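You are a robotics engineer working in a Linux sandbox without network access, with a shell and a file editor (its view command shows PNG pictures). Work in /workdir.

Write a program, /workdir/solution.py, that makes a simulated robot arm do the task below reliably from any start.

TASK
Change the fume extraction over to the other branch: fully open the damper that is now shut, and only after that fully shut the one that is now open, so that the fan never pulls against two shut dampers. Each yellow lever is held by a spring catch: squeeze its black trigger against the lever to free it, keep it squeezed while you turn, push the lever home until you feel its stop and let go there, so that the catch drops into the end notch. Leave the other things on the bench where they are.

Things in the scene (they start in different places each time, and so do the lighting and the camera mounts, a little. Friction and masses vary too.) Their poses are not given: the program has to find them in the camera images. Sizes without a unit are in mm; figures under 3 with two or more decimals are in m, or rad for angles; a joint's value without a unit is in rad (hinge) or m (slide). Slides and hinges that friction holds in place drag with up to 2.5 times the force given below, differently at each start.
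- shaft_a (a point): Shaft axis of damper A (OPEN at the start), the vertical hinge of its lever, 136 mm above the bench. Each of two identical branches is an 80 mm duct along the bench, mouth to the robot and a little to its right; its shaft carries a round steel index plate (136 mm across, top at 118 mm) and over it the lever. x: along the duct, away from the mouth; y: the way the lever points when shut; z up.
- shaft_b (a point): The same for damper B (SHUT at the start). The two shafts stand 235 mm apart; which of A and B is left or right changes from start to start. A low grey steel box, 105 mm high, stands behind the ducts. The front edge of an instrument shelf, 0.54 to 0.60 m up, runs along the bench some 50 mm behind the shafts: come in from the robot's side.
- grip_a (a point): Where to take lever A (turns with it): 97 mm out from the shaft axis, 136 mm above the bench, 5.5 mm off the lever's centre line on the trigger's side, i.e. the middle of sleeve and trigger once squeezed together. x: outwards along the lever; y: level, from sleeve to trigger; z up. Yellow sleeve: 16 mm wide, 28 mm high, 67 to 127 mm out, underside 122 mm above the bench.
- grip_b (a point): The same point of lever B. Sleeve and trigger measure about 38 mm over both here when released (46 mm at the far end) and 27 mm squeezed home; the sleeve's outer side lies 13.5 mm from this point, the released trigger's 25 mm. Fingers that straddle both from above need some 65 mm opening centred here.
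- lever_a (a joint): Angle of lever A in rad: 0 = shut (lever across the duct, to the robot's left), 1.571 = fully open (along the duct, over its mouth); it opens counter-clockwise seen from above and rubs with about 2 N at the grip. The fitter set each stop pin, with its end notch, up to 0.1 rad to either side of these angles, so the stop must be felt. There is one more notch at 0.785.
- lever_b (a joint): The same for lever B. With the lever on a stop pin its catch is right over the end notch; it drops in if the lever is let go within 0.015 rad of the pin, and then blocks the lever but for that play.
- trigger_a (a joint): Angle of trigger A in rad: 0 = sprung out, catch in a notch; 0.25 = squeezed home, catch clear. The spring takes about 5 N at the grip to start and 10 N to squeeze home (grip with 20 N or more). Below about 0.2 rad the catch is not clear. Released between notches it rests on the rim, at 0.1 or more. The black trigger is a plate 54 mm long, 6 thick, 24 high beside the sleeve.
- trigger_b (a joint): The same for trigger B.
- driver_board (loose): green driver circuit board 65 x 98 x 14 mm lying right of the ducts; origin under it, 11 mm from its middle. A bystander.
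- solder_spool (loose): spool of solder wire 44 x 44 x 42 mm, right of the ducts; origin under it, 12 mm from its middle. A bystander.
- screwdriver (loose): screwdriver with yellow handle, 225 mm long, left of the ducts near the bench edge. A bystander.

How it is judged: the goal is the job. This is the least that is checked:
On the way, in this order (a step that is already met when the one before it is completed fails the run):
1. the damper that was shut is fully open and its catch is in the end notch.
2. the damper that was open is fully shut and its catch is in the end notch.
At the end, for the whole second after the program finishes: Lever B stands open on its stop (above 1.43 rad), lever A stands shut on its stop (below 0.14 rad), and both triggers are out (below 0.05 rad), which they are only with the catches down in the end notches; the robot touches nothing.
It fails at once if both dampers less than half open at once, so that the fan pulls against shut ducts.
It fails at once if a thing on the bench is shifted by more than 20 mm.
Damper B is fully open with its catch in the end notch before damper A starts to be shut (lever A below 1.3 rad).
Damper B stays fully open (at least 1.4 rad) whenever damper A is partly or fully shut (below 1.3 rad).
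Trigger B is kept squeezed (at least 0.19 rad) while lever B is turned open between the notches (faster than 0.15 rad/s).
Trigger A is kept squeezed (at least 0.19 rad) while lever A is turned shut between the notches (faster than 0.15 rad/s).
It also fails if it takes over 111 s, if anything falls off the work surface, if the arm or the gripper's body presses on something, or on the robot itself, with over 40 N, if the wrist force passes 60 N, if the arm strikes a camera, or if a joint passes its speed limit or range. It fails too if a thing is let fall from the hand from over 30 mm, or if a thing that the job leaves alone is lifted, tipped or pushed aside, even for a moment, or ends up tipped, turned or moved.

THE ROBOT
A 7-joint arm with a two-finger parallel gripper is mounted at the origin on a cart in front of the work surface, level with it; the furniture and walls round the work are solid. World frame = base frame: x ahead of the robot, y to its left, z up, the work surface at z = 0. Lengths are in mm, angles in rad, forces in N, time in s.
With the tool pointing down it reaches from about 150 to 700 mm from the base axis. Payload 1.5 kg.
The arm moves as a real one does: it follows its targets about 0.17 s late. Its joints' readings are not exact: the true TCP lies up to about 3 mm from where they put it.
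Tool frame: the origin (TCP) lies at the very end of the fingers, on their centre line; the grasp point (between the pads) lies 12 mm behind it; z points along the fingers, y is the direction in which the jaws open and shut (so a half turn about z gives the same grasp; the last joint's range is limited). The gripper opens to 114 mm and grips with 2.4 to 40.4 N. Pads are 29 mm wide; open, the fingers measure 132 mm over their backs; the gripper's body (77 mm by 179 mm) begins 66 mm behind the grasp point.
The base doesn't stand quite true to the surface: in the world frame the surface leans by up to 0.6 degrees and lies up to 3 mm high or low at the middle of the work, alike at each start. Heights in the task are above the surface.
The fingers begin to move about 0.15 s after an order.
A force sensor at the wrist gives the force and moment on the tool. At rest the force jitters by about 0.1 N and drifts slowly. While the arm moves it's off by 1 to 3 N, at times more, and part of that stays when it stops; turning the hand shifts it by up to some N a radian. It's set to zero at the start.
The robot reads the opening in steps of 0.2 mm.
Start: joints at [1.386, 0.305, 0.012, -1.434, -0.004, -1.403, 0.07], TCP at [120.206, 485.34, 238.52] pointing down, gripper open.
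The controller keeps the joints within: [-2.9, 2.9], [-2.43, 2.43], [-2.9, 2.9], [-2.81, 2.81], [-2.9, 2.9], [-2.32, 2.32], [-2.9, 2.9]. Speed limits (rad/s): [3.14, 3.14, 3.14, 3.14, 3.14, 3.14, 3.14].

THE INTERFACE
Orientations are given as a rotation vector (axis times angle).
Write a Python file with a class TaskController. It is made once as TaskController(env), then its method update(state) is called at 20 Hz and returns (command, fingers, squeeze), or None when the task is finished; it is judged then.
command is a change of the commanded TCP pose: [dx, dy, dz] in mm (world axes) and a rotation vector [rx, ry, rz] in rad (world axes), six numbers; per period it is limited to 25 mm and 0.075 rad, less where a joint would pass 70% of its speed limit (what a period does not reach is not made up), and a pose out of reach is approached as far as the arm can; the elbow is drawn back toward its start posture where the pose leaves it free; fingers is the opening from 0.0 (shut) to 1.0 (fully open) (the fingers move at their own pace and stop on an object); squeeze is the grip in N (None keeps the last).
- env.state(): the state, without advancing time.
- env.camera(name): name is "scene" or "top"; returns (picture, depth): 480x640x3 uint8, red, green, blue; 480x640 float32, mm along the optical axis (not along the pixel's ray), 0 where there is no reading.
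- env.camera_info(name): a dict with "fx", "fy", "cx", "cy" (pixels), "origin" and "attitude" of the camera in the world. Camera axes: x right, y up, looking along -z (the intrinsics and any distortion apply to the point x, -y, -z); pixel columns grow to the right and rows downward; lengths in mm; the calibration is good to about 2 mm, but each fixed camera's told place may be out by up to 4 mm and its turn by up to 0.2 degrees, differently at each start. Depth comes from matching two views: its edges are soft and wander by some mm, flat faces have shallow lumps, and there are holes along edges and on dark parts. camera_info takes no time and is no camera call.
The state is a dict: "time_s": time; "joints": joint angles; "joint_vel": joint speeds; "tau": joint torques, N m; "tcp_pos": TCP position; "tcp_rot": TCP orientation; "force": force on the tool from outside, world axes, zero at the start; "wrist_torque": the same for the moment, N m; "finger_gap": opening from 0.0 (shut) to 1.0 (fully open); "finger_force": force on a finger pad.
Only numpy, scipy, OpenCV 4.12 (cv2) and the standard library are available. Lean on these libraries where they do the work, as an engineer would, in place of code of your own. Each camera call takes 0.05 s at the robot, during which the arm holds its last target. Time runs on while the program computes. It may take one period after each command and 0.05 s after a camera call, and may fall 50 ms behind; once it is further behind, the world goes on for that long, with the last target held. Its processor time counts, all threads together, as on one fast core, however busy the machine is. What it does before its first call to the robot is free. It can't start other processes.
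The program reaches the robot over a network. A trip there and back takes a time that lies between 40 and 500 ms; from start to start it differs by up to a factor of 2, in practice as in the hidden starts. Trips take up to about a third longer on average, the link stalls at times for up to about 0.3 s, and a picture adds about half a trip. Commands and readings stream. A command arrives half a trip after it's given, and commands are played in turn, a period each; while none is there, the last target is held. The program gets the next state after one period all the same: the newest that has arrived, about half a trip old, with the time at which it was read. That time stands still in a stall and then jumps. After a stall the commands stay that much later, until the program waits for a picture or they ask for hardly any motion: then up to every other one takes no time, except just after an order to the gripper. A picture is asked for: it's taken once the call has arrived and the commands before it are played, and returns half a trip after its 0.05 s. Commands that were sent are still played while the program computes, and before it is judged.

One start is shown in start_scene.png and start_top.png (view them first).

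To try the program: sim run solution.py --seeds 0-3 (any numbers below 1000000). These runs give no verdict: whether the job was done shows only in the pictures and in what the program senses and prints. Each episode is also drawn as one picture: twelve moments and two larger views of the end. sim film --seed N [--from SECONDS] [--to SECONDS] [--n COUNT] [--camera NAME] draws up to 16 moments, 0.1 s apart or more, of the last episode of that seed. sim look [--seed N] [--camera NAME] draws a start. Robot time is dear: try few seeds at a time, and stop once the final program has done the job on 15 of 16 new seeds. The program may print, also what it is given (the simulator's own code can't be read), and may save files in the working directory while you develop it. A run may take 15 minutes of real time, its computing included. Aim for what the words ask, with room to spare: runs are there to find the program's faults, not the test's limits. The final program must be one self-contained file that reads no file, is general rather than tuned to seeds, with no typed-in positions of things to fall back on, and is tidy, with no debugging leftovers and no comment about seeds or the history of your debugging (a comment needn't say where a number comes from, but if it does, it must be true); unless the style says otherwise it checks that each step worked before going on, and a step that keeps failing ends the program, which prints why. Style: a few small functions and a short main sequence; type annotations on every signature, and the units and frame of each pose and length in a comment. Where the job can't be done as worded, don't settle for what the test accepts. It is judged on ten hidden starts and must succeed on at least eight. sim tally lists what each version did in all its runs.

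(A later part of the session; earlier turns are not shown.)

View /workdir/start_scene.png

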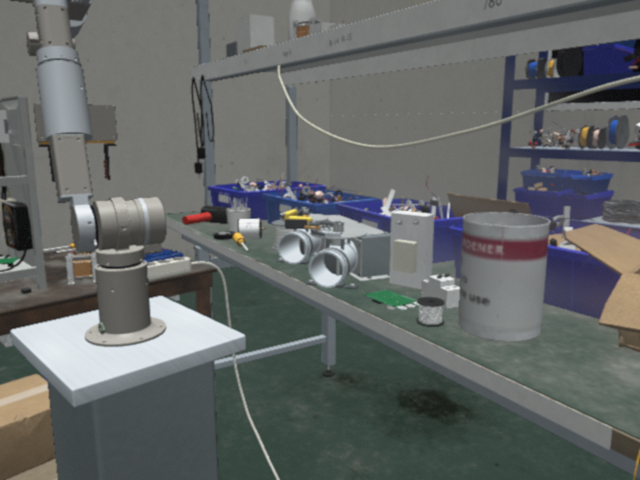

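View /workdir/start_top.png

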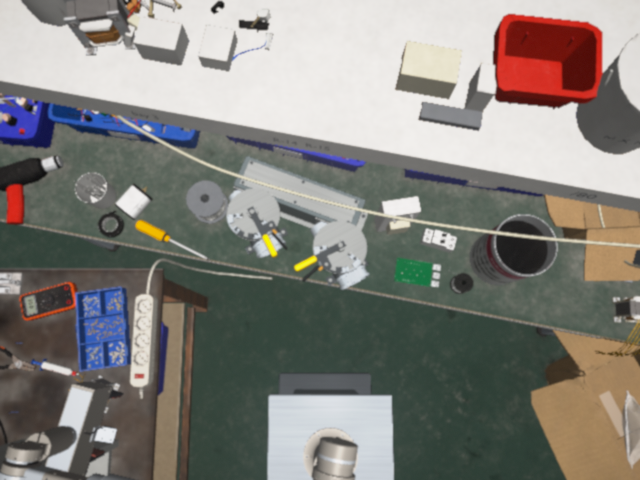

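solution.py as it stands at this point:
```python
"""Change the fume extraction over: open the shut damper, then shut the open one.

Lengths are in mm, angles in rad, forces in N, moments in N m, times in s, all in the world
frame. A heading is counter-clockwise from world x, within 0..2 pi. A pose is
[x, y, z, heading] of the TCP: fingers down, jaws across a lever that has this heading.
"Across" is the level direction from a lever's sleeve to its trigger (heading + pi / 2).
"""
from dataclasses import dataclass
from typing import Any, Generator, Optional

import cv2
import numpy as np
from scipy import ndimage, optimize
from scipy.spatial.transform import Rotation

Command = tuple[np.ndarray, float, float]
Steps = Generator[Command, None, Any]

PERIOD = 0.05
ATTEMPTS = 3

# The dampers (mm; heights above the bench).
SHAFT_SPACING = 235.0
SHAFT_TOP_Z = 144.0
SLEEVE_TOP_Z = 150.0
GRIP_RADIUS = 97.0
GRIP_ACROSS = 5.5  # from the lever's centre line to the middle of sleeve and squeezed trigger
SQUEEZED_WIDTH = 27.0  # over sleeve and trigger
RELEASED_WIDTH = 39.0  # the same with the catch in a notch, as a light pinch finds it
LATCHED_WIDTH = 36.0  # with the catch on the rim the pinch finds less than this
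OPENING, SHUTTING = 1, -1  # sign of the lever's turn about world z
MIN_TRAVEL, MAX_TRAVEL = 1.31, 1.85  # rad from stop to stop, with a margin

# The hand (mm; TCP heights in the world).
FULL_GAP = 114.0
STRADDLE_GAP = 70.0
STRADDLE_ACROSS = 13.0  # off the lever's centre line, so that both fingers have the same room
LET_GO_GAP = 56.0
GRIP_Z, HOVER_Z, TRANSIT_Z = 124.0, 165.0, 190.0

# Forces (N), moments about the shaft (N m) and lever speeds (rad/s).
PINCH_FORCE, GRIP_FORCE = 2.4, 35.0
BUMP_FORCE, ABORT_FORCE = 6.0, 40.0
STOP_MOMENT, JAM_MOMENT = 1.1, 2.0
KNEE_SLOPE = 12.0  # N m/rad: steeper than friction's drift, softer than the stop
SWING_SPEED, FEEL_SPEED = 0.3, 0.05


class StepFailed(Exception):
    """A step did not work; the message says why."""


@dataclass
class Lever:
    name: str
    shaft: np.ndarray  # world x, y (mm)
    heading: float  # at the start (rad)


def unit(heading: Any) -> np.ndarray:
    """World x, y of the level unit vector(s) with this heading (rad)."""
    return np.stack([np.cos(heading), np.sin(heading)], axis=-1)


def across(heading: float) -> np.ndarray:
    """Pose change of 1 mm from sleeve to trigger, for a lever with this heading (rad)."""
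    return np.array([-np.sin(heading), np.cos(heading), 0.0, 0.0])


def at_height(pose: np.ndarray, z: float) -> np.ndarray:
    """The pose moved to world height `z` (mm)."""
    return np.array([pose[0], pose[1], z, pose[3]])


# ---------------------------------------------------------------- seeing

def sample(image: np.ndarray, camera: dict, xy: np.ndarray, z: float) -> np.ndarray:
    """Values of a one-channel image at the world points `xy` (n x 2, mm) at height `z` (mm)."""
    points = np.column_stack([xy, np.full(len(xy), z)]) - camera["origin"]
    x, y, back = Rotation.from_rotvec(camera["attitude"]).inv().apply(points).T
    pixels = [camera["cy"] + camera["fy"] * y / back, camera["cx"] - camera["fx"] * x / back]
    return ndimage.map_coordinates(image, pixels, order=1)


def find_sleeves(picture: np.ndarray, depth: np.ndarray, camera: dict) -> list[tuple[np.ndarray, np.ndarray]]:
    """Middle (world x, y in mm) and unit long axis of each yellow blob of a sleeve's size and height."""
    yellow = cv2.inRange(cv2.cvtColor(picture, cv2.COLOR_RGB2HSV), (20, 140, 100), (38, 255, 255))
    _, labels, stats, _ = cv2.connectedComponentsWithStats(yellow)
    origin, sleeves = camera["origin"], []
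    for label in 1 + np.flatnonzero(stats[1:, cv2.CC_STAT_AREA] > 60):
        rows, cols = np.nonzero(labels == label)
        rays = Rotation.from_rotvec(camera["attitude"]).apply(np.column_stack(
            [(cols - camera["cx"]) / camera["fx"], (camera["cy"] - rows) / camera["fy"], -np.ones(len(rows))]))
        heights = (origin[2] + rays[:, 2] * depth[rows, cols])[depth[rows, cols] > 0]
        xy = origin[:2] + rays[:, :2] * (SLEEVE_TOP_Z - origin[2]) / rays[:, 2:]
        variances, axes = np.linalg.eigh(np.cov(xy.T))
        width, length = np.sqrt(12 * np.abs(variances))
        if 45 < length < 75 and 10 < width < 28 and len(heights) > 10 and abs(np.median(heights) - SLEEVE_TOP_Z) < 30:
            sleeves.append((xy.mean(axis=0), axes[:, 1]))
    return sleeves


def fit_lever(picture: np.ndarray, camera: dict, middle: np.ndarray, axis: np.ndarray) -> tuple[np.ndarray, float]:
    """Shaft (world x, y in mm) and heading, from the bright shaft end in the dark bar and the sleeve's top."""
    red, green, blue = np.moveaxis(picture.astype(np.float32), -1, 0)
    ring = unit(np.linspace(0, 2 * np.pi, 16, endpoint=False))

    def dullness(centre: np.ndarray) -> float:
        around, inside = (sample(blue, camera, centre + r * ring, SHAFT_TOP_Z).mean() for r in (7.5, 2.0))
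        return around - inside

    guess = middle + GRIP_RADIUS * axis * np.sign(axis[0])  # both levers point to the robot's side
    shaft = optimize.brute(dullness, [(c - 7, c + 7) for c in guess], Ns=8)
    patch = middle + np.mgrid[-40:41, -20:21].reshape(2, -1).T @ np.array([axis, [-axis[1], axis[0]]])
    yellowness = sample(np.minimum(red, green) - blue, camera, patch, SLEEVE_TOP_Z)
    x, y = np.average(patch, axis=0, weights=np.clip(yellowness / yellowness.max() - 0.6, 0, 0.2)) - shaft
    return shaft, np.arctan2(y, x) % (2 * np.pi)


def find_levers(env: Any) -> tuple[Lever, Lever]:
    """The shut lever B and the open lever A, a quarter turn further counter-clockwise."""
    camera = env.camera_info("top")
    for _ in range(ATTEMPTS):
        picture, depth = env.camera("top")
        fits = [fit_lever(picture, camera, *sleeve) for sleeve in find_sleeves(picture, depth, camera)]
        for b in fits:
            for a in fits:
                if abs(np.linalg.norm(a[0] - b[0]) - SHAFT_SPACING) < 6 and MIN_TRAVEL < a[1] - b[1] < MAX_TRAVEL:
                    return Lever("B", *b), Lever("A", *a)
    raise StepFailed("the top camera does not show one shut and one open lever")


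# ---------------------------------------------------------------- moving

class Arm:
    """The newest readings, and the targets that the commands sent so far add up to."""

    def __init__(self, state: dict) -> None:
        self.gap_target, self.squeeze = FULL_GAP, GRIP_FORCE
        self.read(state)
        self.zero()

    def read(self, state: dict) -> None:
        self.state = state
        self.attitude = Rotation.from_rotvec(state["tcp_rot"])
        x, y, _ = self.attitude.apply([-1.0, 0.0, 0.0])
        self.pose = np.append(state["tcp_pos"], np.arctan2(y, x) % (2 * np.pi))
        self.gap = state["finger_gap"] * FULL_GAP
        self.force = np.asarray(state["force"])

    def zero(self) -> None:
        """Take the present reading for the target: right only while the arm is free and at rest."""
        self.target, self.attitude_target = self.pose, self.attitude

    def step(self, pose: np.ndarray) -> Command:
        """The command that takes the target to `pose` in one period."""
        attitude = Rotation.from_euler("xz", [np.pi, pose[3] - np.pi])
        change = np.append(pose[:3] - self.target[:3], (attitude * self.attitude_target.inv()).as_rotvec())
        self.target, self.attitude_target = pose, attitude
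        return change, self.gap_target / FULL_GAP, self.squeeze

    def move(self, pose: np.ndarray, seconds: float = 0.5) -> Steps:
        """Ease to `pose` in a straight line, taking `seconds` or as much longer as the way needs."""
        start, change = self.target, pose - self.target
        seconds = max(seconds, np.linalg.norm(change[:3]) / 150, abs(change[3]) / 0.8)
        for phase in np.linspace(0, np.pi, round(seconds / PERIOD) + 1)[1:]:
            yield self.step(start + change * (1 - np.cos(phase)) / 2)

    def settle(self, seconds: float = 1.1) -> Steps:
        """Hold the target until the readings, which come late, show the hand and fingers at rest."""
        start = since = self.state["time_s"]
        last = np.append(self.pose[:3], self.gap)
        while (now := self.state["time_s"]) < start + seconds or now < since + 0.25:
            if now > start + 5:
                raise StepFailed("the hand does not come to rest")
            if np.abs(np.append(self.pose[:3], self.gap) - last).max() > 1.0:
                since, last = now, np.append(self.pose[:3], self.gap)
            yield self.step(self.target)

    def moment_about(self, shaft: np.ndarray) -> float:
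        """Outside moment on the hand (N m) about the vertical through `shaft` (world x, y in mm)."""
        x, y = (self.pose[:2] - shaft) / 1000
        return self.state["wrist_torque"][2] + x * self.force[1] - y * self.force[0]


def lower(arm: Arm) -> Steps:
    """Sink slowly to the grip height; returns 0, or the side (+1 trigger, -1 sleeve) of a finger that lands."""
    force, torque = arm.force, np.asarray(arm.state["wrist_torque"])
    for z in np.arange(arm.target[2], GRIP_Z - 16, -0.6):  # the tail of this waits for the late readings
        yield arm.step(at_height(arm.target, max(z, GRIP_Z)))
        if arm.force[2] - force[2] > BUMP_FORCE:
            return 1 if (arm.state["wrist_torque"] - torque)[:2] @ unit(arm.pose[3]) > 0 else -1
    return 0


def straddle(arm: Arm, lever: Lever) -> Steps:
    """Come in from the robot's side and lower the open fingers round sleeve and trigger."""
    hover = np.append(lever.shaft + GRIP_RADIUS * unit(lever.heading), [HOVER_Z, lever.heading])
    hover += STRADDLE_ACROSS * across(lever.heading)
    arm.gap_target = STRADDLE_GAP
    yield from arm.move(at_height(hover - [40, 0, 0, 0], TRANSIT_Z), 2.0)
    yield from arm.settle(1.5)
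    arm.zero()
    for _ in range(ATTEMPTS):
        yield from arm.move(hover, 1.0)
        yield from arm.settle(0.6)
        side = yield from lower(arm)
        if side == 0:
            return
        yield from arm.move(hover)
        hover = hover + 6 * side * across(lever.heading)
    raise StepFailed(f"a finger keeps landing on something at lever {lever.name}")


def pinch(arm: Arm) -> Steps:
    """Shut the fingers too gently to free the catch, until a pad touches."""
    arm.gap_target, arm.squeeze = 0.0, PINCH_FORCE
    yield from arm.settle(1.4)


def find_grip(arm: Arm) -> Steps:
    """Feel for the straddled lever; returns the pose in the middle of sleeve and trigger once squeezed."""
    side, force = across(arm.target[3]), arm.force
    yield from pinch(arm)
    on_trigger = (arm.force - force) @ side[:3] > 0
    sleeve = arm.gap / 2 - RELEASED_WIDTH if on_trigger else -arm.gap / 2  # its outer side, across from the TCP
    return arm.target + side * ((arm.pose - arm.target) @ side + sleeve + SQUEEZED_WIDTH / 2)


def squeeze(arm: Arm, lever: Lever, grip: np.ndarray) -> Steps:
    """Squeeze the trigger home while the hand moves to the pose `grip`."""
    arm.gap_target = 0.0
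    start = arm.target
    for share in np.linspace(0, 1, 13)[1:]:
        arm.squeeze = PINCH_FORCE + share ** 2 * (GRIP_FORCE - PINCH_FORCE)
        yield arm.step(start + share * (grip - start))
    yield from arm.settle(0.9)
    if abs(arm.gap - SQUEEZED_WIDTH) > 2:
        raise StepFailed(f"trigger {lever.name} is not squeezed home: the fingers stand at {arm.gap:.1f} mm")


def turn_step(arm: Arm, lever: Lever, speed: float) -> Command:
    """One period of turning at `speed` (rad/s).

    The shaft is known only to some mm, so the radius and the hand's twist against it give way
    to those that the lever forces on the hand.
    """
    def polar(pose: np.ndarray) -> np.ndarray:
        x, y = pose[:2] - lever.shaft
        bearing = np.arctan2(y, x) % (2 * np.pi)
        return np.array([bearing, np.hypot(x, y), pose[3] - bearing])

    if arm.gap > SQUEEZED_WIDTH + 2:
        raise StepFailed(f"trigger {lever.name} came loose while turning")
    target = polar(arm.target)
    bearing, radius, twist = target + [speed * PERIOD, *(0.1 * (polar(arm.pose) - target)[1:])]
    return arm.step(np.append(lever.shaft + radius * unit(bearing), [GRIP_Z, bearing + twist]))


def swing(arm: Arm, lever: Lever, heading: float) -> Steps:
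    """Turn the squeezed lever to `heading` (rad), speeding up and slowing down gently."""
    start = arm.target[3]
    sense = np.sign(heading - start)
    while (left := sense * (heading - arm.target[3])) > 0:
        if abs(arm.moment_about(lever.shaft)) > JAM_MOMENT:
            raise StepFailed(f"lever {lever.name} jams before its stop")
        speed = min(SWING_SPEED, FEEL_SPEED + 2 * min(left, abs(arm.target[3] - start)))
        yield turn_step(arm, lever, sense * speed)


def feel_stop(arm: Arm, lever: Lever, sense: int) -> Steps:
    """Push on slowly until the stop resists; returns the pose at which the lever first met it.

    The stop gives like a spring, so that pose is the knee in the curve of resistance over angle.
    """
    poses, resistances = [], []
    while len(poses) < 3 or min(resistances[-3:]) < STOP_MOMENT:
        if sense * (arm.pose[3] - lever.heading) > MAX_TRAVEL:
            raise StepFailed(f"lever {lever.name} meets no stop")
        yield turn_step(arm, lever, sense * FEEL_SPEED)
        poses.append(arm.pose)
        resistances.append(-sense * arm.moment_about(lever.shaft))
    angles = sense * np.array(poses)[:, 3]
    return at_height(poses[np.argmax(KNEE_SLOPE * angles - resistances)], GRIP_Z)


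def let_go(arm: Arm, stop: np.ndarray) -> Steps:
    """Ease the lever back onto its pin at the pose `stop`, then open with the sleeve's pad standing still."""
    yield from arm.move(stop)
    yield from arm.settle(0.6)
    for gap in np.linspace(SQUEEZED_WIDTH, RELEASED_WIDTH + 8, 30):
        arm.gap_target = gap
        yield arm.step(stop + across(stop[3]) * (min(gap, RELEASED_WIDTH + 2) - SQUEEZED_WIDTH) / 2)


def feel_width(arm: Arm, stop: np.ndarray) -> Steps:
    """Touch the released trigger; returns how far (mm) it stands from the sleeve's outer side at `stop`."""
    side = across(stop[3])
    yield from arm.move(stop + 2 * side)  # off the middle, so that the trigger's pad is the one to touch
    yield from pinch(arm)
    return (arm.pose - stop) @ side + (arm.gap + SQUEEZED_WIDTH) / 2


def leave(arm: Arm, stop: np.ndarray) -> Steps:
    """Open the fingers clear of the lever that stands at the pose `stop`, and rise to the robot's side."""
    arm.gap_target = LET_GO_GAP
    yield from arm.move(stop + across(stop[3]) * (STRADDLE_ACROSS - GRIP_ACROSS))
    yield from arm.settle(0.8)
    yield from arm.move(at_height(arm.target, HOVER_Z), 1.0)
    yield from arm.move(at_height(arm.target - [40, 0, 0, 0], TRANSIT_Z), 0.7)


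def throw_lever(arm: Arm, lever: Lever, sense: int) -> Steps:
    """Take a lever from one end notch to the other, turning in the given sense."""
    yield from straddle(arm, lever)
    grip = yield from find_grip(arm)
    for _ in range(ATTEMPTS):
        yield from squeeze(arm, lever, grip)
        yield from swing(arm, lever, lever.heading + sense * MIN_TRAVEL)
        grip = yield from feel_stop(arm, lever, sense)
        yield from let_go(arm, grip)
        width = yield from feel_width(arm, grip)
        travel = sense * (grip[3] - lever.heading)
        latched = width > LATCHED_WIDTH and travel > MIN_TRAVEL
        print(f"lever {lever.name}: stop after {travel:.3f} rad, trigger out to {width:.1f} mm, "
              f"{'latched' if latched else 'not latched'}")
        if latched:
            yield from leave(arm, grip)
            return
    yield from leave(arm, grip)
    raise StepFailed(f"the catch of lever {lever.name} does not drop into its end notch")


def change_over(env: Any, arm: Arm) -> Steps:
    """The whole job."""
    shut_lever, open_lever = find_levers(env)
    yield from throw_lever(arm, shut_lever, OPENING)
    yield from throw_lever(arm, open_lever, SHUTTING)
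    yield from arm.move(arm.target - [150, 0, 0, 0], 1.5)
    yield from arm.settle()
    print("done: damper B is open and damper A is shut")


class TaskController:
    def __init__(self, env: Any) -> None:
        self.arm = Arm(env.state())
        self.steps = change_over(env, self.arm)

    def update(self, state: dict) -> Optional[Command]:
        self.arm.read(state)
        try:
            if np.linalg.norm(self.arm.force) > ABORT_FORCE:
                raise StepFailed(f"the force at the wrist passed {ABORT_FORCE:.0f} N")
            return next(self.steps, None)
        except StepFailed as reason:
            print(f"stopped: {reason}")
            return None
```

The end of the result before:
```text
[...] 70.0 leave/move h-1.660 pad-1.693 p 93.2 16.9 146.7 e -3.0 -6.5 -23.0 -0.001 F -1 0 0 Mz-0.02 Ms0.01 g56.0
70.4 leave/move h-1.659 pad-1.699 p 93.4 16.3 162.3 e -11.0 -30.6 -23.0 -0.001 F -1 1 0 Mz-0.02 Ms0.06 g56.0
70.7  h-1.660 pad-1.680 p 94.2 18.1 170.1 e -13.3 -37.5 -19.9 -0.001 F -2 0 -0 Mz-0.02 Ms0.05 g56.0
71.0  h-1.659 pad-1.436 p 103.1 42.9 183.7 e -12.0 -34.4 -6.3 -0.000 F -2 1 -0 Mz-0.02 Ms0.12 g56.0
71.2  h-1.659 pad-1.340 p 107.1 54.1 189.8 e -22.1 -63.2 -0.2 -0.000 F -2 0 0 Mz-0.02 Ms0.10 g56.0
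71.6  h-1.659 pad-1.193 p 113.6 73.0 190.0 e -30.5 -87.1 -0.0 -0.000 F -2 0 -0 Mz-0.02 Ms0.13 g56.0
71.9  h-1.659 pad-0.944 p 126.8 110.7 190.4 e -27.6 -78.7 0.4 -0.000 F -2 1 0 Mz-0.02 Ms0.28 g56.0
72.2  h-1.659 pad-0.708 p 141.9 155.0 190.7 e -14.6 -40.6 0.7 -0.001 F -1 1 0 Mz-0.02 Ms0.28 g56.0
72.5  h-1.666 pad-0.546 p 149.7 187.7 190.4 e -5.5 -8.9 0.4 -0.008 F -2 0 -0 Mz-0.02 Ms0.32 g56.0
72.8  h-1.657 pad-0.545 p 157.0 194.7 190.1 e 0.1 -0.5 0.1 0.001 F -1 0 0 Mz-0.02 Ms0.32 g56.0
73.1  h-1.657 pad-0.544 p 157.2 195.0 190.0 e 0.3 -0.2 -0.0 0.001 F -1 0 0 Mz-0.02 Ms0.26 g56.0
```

```bash
cd /workdir; python3 - <<'E'
s=open('solution.py').read()
def rep(a,b):
    global s
    assert s.count(a)==1,a
    s=s.replace(a,b)
rep("RELEASED_WIDTH = 39.0","RELEASED_WIDTH = 40.0")
rep("SWING_SPEED, FEEL_SPEED = 0.3, 0.05\n","SWING_SPEED, FEEL_SPEED = 0.3, 0.05\nGIVE = 0.12  # mm/N by which the hand yields radially and in height while it turns a lever\n")
rep('''    """Shut the fingers too gently to free the catch, until a pad touches."""
    arm.gap_target, arm.squeeze = 0.0, PINCH_FORCE
    yield from arm.settle(1.4)
''','''    """Shut the fingers too gently to free the catch; returns the side force (N), > 0 from the trigger."""
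    free = arm.force
    arm.gap_target, arm.squeeze = 0.0, PINCH_FORCE
    yield from arm.settle(1.4)
    return (arm.force - free) @ across(arm.pose[3])[:3]
''')
rep('''    side, force = across(arm.target[3]), arm.force
    yield from pinch(arm)
    on_trigger = (arm.force - force) @ side[:3] > 0
''','''    side = across(arm.target[3])
    on_trigger = (yield from pinch(arm)) > 0
''')
i=s.index('    The shaft is known only');j=s.index('def swing')
s=s[:i]+'''    The shaft is known only to some mm, so radius, height and the hand's twist against the radius
    drift to those that the lever forces on the hand.
    """
    def polar(pose: np.ndarray) -> np.ndarray:
        x, y = pose[:2] - lever.shaft
        bearing = np.arctan2(y, x) % (2 * np.pi)
        return np.array([bearing, np.hypot(x, y), pose[2], pose[3] - bearing])

    if arm.gap > SQUEEZED_WIDTH + 2:
        raise StepFailed(f"trigger {lever.name} came loose while turning")
    target = polar(arm.target)
    relaxed = polar(arm.pose + GIVE * np.append(arm.force, 0.0) * [0, 0, 1, 0])
    relaxed[1] += GIVE * arm.force[:2] @ unit(relaxed[0])
    bearing, radius, z, twist = target + [speed * PERIOD, *(0.1 * (relaxed - target)[1:])]
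    return arm.step(np.append(lever.shaft + radius * unit(bearing), [z, bearing + twist]))


'''+s[j:]
rep('''    relaxed = polar(arm.pose + GIVE * np.append(arm.force, 0.0) * [0, 0, 1, 0])
    relaxed[1] += GIVE * arm.force[:2] @ unit(relaxed[0])
''','''    relaxed = polar(arm.pose) + GIVE * np.array([0.0, arm.force[:2] @ unit(arm.pose[3]), arm.force[2], 0.0])
''')
rep("return at_height(poses[np.argmax(KNEE_SLOPE * angles - resistances)], GRIP_Z)","return poses[np.argmax(KNEE_SLOPE * angles - resistances)]")
rep('''    yield from arm.move(stop)
    yield from arm.settle(0.6)
''','''    yield from arm.move(stop)
    yield from arm.settle(1.5)
''')
rep("min(gap, RELEASED_WIDTH + 2)","min(gap, RELEASED_WIDTH)")
i=s.index('def feel_width');j=s.index('def leave')
s=s[:i]+'''def trigger_is_out(arm: Arm, stop: np.ndarray) -> Steps:
    """Pinch the lever let go at the pose `stop`; returns whether its trigger has sprung right out.

    The hand stands so that a trigger that is out touches first, and one that is not, last.
    """
    yield from arm.move(stop + across(stop[3]) * (LATCHED_WIDTH - SQUEEZED_WIDTH) / 2)
    yield from arm.settle(0.6)
    side_force = yield from pinch(arm)
    print("   side force %.1f" % side_force)
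    return arm.gap > LATCHED_WIDTH and side_force > -PINCH_FORCE


'''+s[j:]
rep('''        width = yield from feel_width(arm, grip)
        travel = sense * (grip[3] - lever.heading)
        latched = width > LATCHED_WIDTH and travel > MIN_TRAVEL
        print(f"lever {lever.name}: stop after {travel:.3f} rad, trigger out to {width:.1f} mm, "
''','''        travel = sense * (grip[3] - lever.heading)
        latched = (yield from trigger_is_out(arm, grip)) and travel > MIN_TRAVEL
        print(f"lever {lever.name}: stop after {travel:.3f} rad, {arm.gap:.1f} mm over sleeve and trigger, "
''')
open('solution.py','w').write(s)
E
cat > chk.py <<'E'
import pickle,sys,glob,numpy as np,cv2,os
from solution import *
tiles=[]
for f in sorted(glob.glob('logs/*.pkl'),key=os.path.getmtime):
    log,L,(p,d),cam=pickle.load(open(f,'rb'))
    fits=[fit_lever(p,cam,*x) for x in find_sleeves(p,d,cam)]
    o=f
    for k,(c,h0) in enumerate(L):
        m=[x for x in fits if np.linalg.norm(x[0]-c)<20]
        if not m: o+=' | unseen';continue
        c,h=m[0]
        ys=np.arange(12,45,.5); v=sum(sample(p.max(-1).astype('f4'),cam,c+r*unit(h)+ys[:,None]*unit(h+np.pi/2),140) for r in(104,108,112))
        S=[s for s in log if s['lever']==k]
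        F=np.array([s['force'] for s in S])
        e=[s for s in S if s['tag']=='let_go/settle']; lg=[s for s in S if s['tag']=='let_go']
        o+=' | trav %.3f trig %.1f Fmax %.0f'%(h-h0,ys[np.argmin(v)],np.linalg.norm(F,axis=1).max())
        if e: o+=' over %.3f'%((1-2*k)*(lg[8]['pose'][3]-e[-1]['target'][3]))
        for tag in('swing','let_go/settle'):
            s=[s for s in S if s['tag']==tag]
            if s: s=s[0];r=s['pose'][:2]-L[k][0];o+=' (%.1f %.1f)'%(r@unit(s['pose'][3]),r@unit(s['pose'][3]+np.pi/2))
    print(o)
    tiles.append(cv2.resize(p[185:305,190:400,::-1],None,fx=2,fy=2,interpolation=cv2.INTER_CUBIC))
while len(tiles)%4: tiles.append(tiles[0]*0)
cv2.imwrite('a.png',np.vstack([np.hstack(tiles[i:i+4]) for i in range(0,len(tiles),4)]))
E
cat > mk.sh <<'E'
(cat solution.py; echo "OFFSET=($1)"; cat devtail.py; echo "$2") > dev.py
E
sh mk.sh 0,0; rm logs/*; sim run dev.py --seeds 0,4,5,6 ; python3 chk.py
```

View /workdir/a.png

```text
seed 0: ran (77.06 s)
  peaks (forces smoothed over 0.04 s; joint_speed as a share of its limit): {'wrist_N': 13.19, 'joint_speed': 0.21}
  printed:
       side force 3.7
    lever B: stop after 1.611 rad, 39.0 mm over sleeve and trigger, latched
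       side force 3.5
    lever A: stop after 1.651 rad, 40.2 mm over sleeve and trigger, latched
    done: damper B is open and damper A is shut
    /workdir/logs/607_154.pkl
seed 4: ran (78.75 s)
  peaks (forces smoothed over 0.04 s; joint_speed as a share of its limit): {'wrist_N': 17.18, 'joint_speed': 0.36}
  printed:
       side force 1.0
    lever B: stop after 1.651 rad, 41.4 mm over sleeve and trigger, latched
       side force 4.1
    lever A: stop after 1.501 rad, 39.2 mm over sleeve and trigger, latched
    done: damper B is open and damper A is shut
    /workdir/logs/605_175.pkl
seed 5: ran (76.39 s)
  peaks (forces smoothed over 0.04 s; joint_speed as a share of its limit): {'wrist_N': 13.54, 'joint_speed': 0.17}
  printed:
       side force 2.2
    lever B: stop after 1.640 rad, 41.7 mm over sleeve and trigger, latched
       side force 4.5
    lever A: stop after 1.470 rad, 38.5 mm over sleeve and trigger, latched
    done: damper B is open and damper A is shut
    /workdir/logs/519_-23.pkl
seed 6: ran (74.78 s)
  peaks (forces smoothed over 0.04 s; joint_speed as a share of its limit): {'wrist_N': 15.4, 'joint_speed': 0.18}
  printed:
       side force 3.0
    lever B: stop after 1.630 rad, 39.2 mm over sleeve and trigger, latched
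       side force 3.3
    lever A: stop after 1.477 rad, 40.4 mm over sleeve and trigger, latched
    done: damper B is open and damper A is shut
    /workdir/logs/516_-59.pkl
seed 0 drawn, picture: /workdir/pics/film_20_0.png
seed 4 drawn, picture: /workdir/pics/film_20_4.png
seed 5 drawn, picture: /workdir/pics/film_20_5.png
seed 6 drawn, picture: /workdir/pics/film_20_6.png
4 run
logs/607_154.pkl | trav 1.586 trig 30.5 Fmax 13 over 0.003 (97.2 7.5) (100.0 3.1) | trav -1.659 trig 30.0 Fmax 11 over 0.025 (97.1 5.9) (93.5 9.6)
logs/519_-23.pkl | trav 1.627 trig 29.0 Fmax 17 over 0.028 (97.3 6.7) (98.9 5.4) | trav -1.473 trig 31.0 Fmax 10 over 0.024 (97.2 6.0) (96.5 6.0)
logs/516_-59.pkl | trav 1.607 trig 29.0 Fmax 17 over -0.000 (97.2 6.0) (99.2 5.3) | trav -1.485 trig 31.0 Fmax 10 over 0.026 (97.3 6.8) (95.7 5.6)
logs/605_175.pkl | trav 1.628 trig 30.0 Fmax 17 over 0.025 (97.5 6.4) (101.6 9.0) | trav -1.510 trig 29.5 Fmax 9 over 0.025 (97.8 10.5) (94.0 4.2)
```

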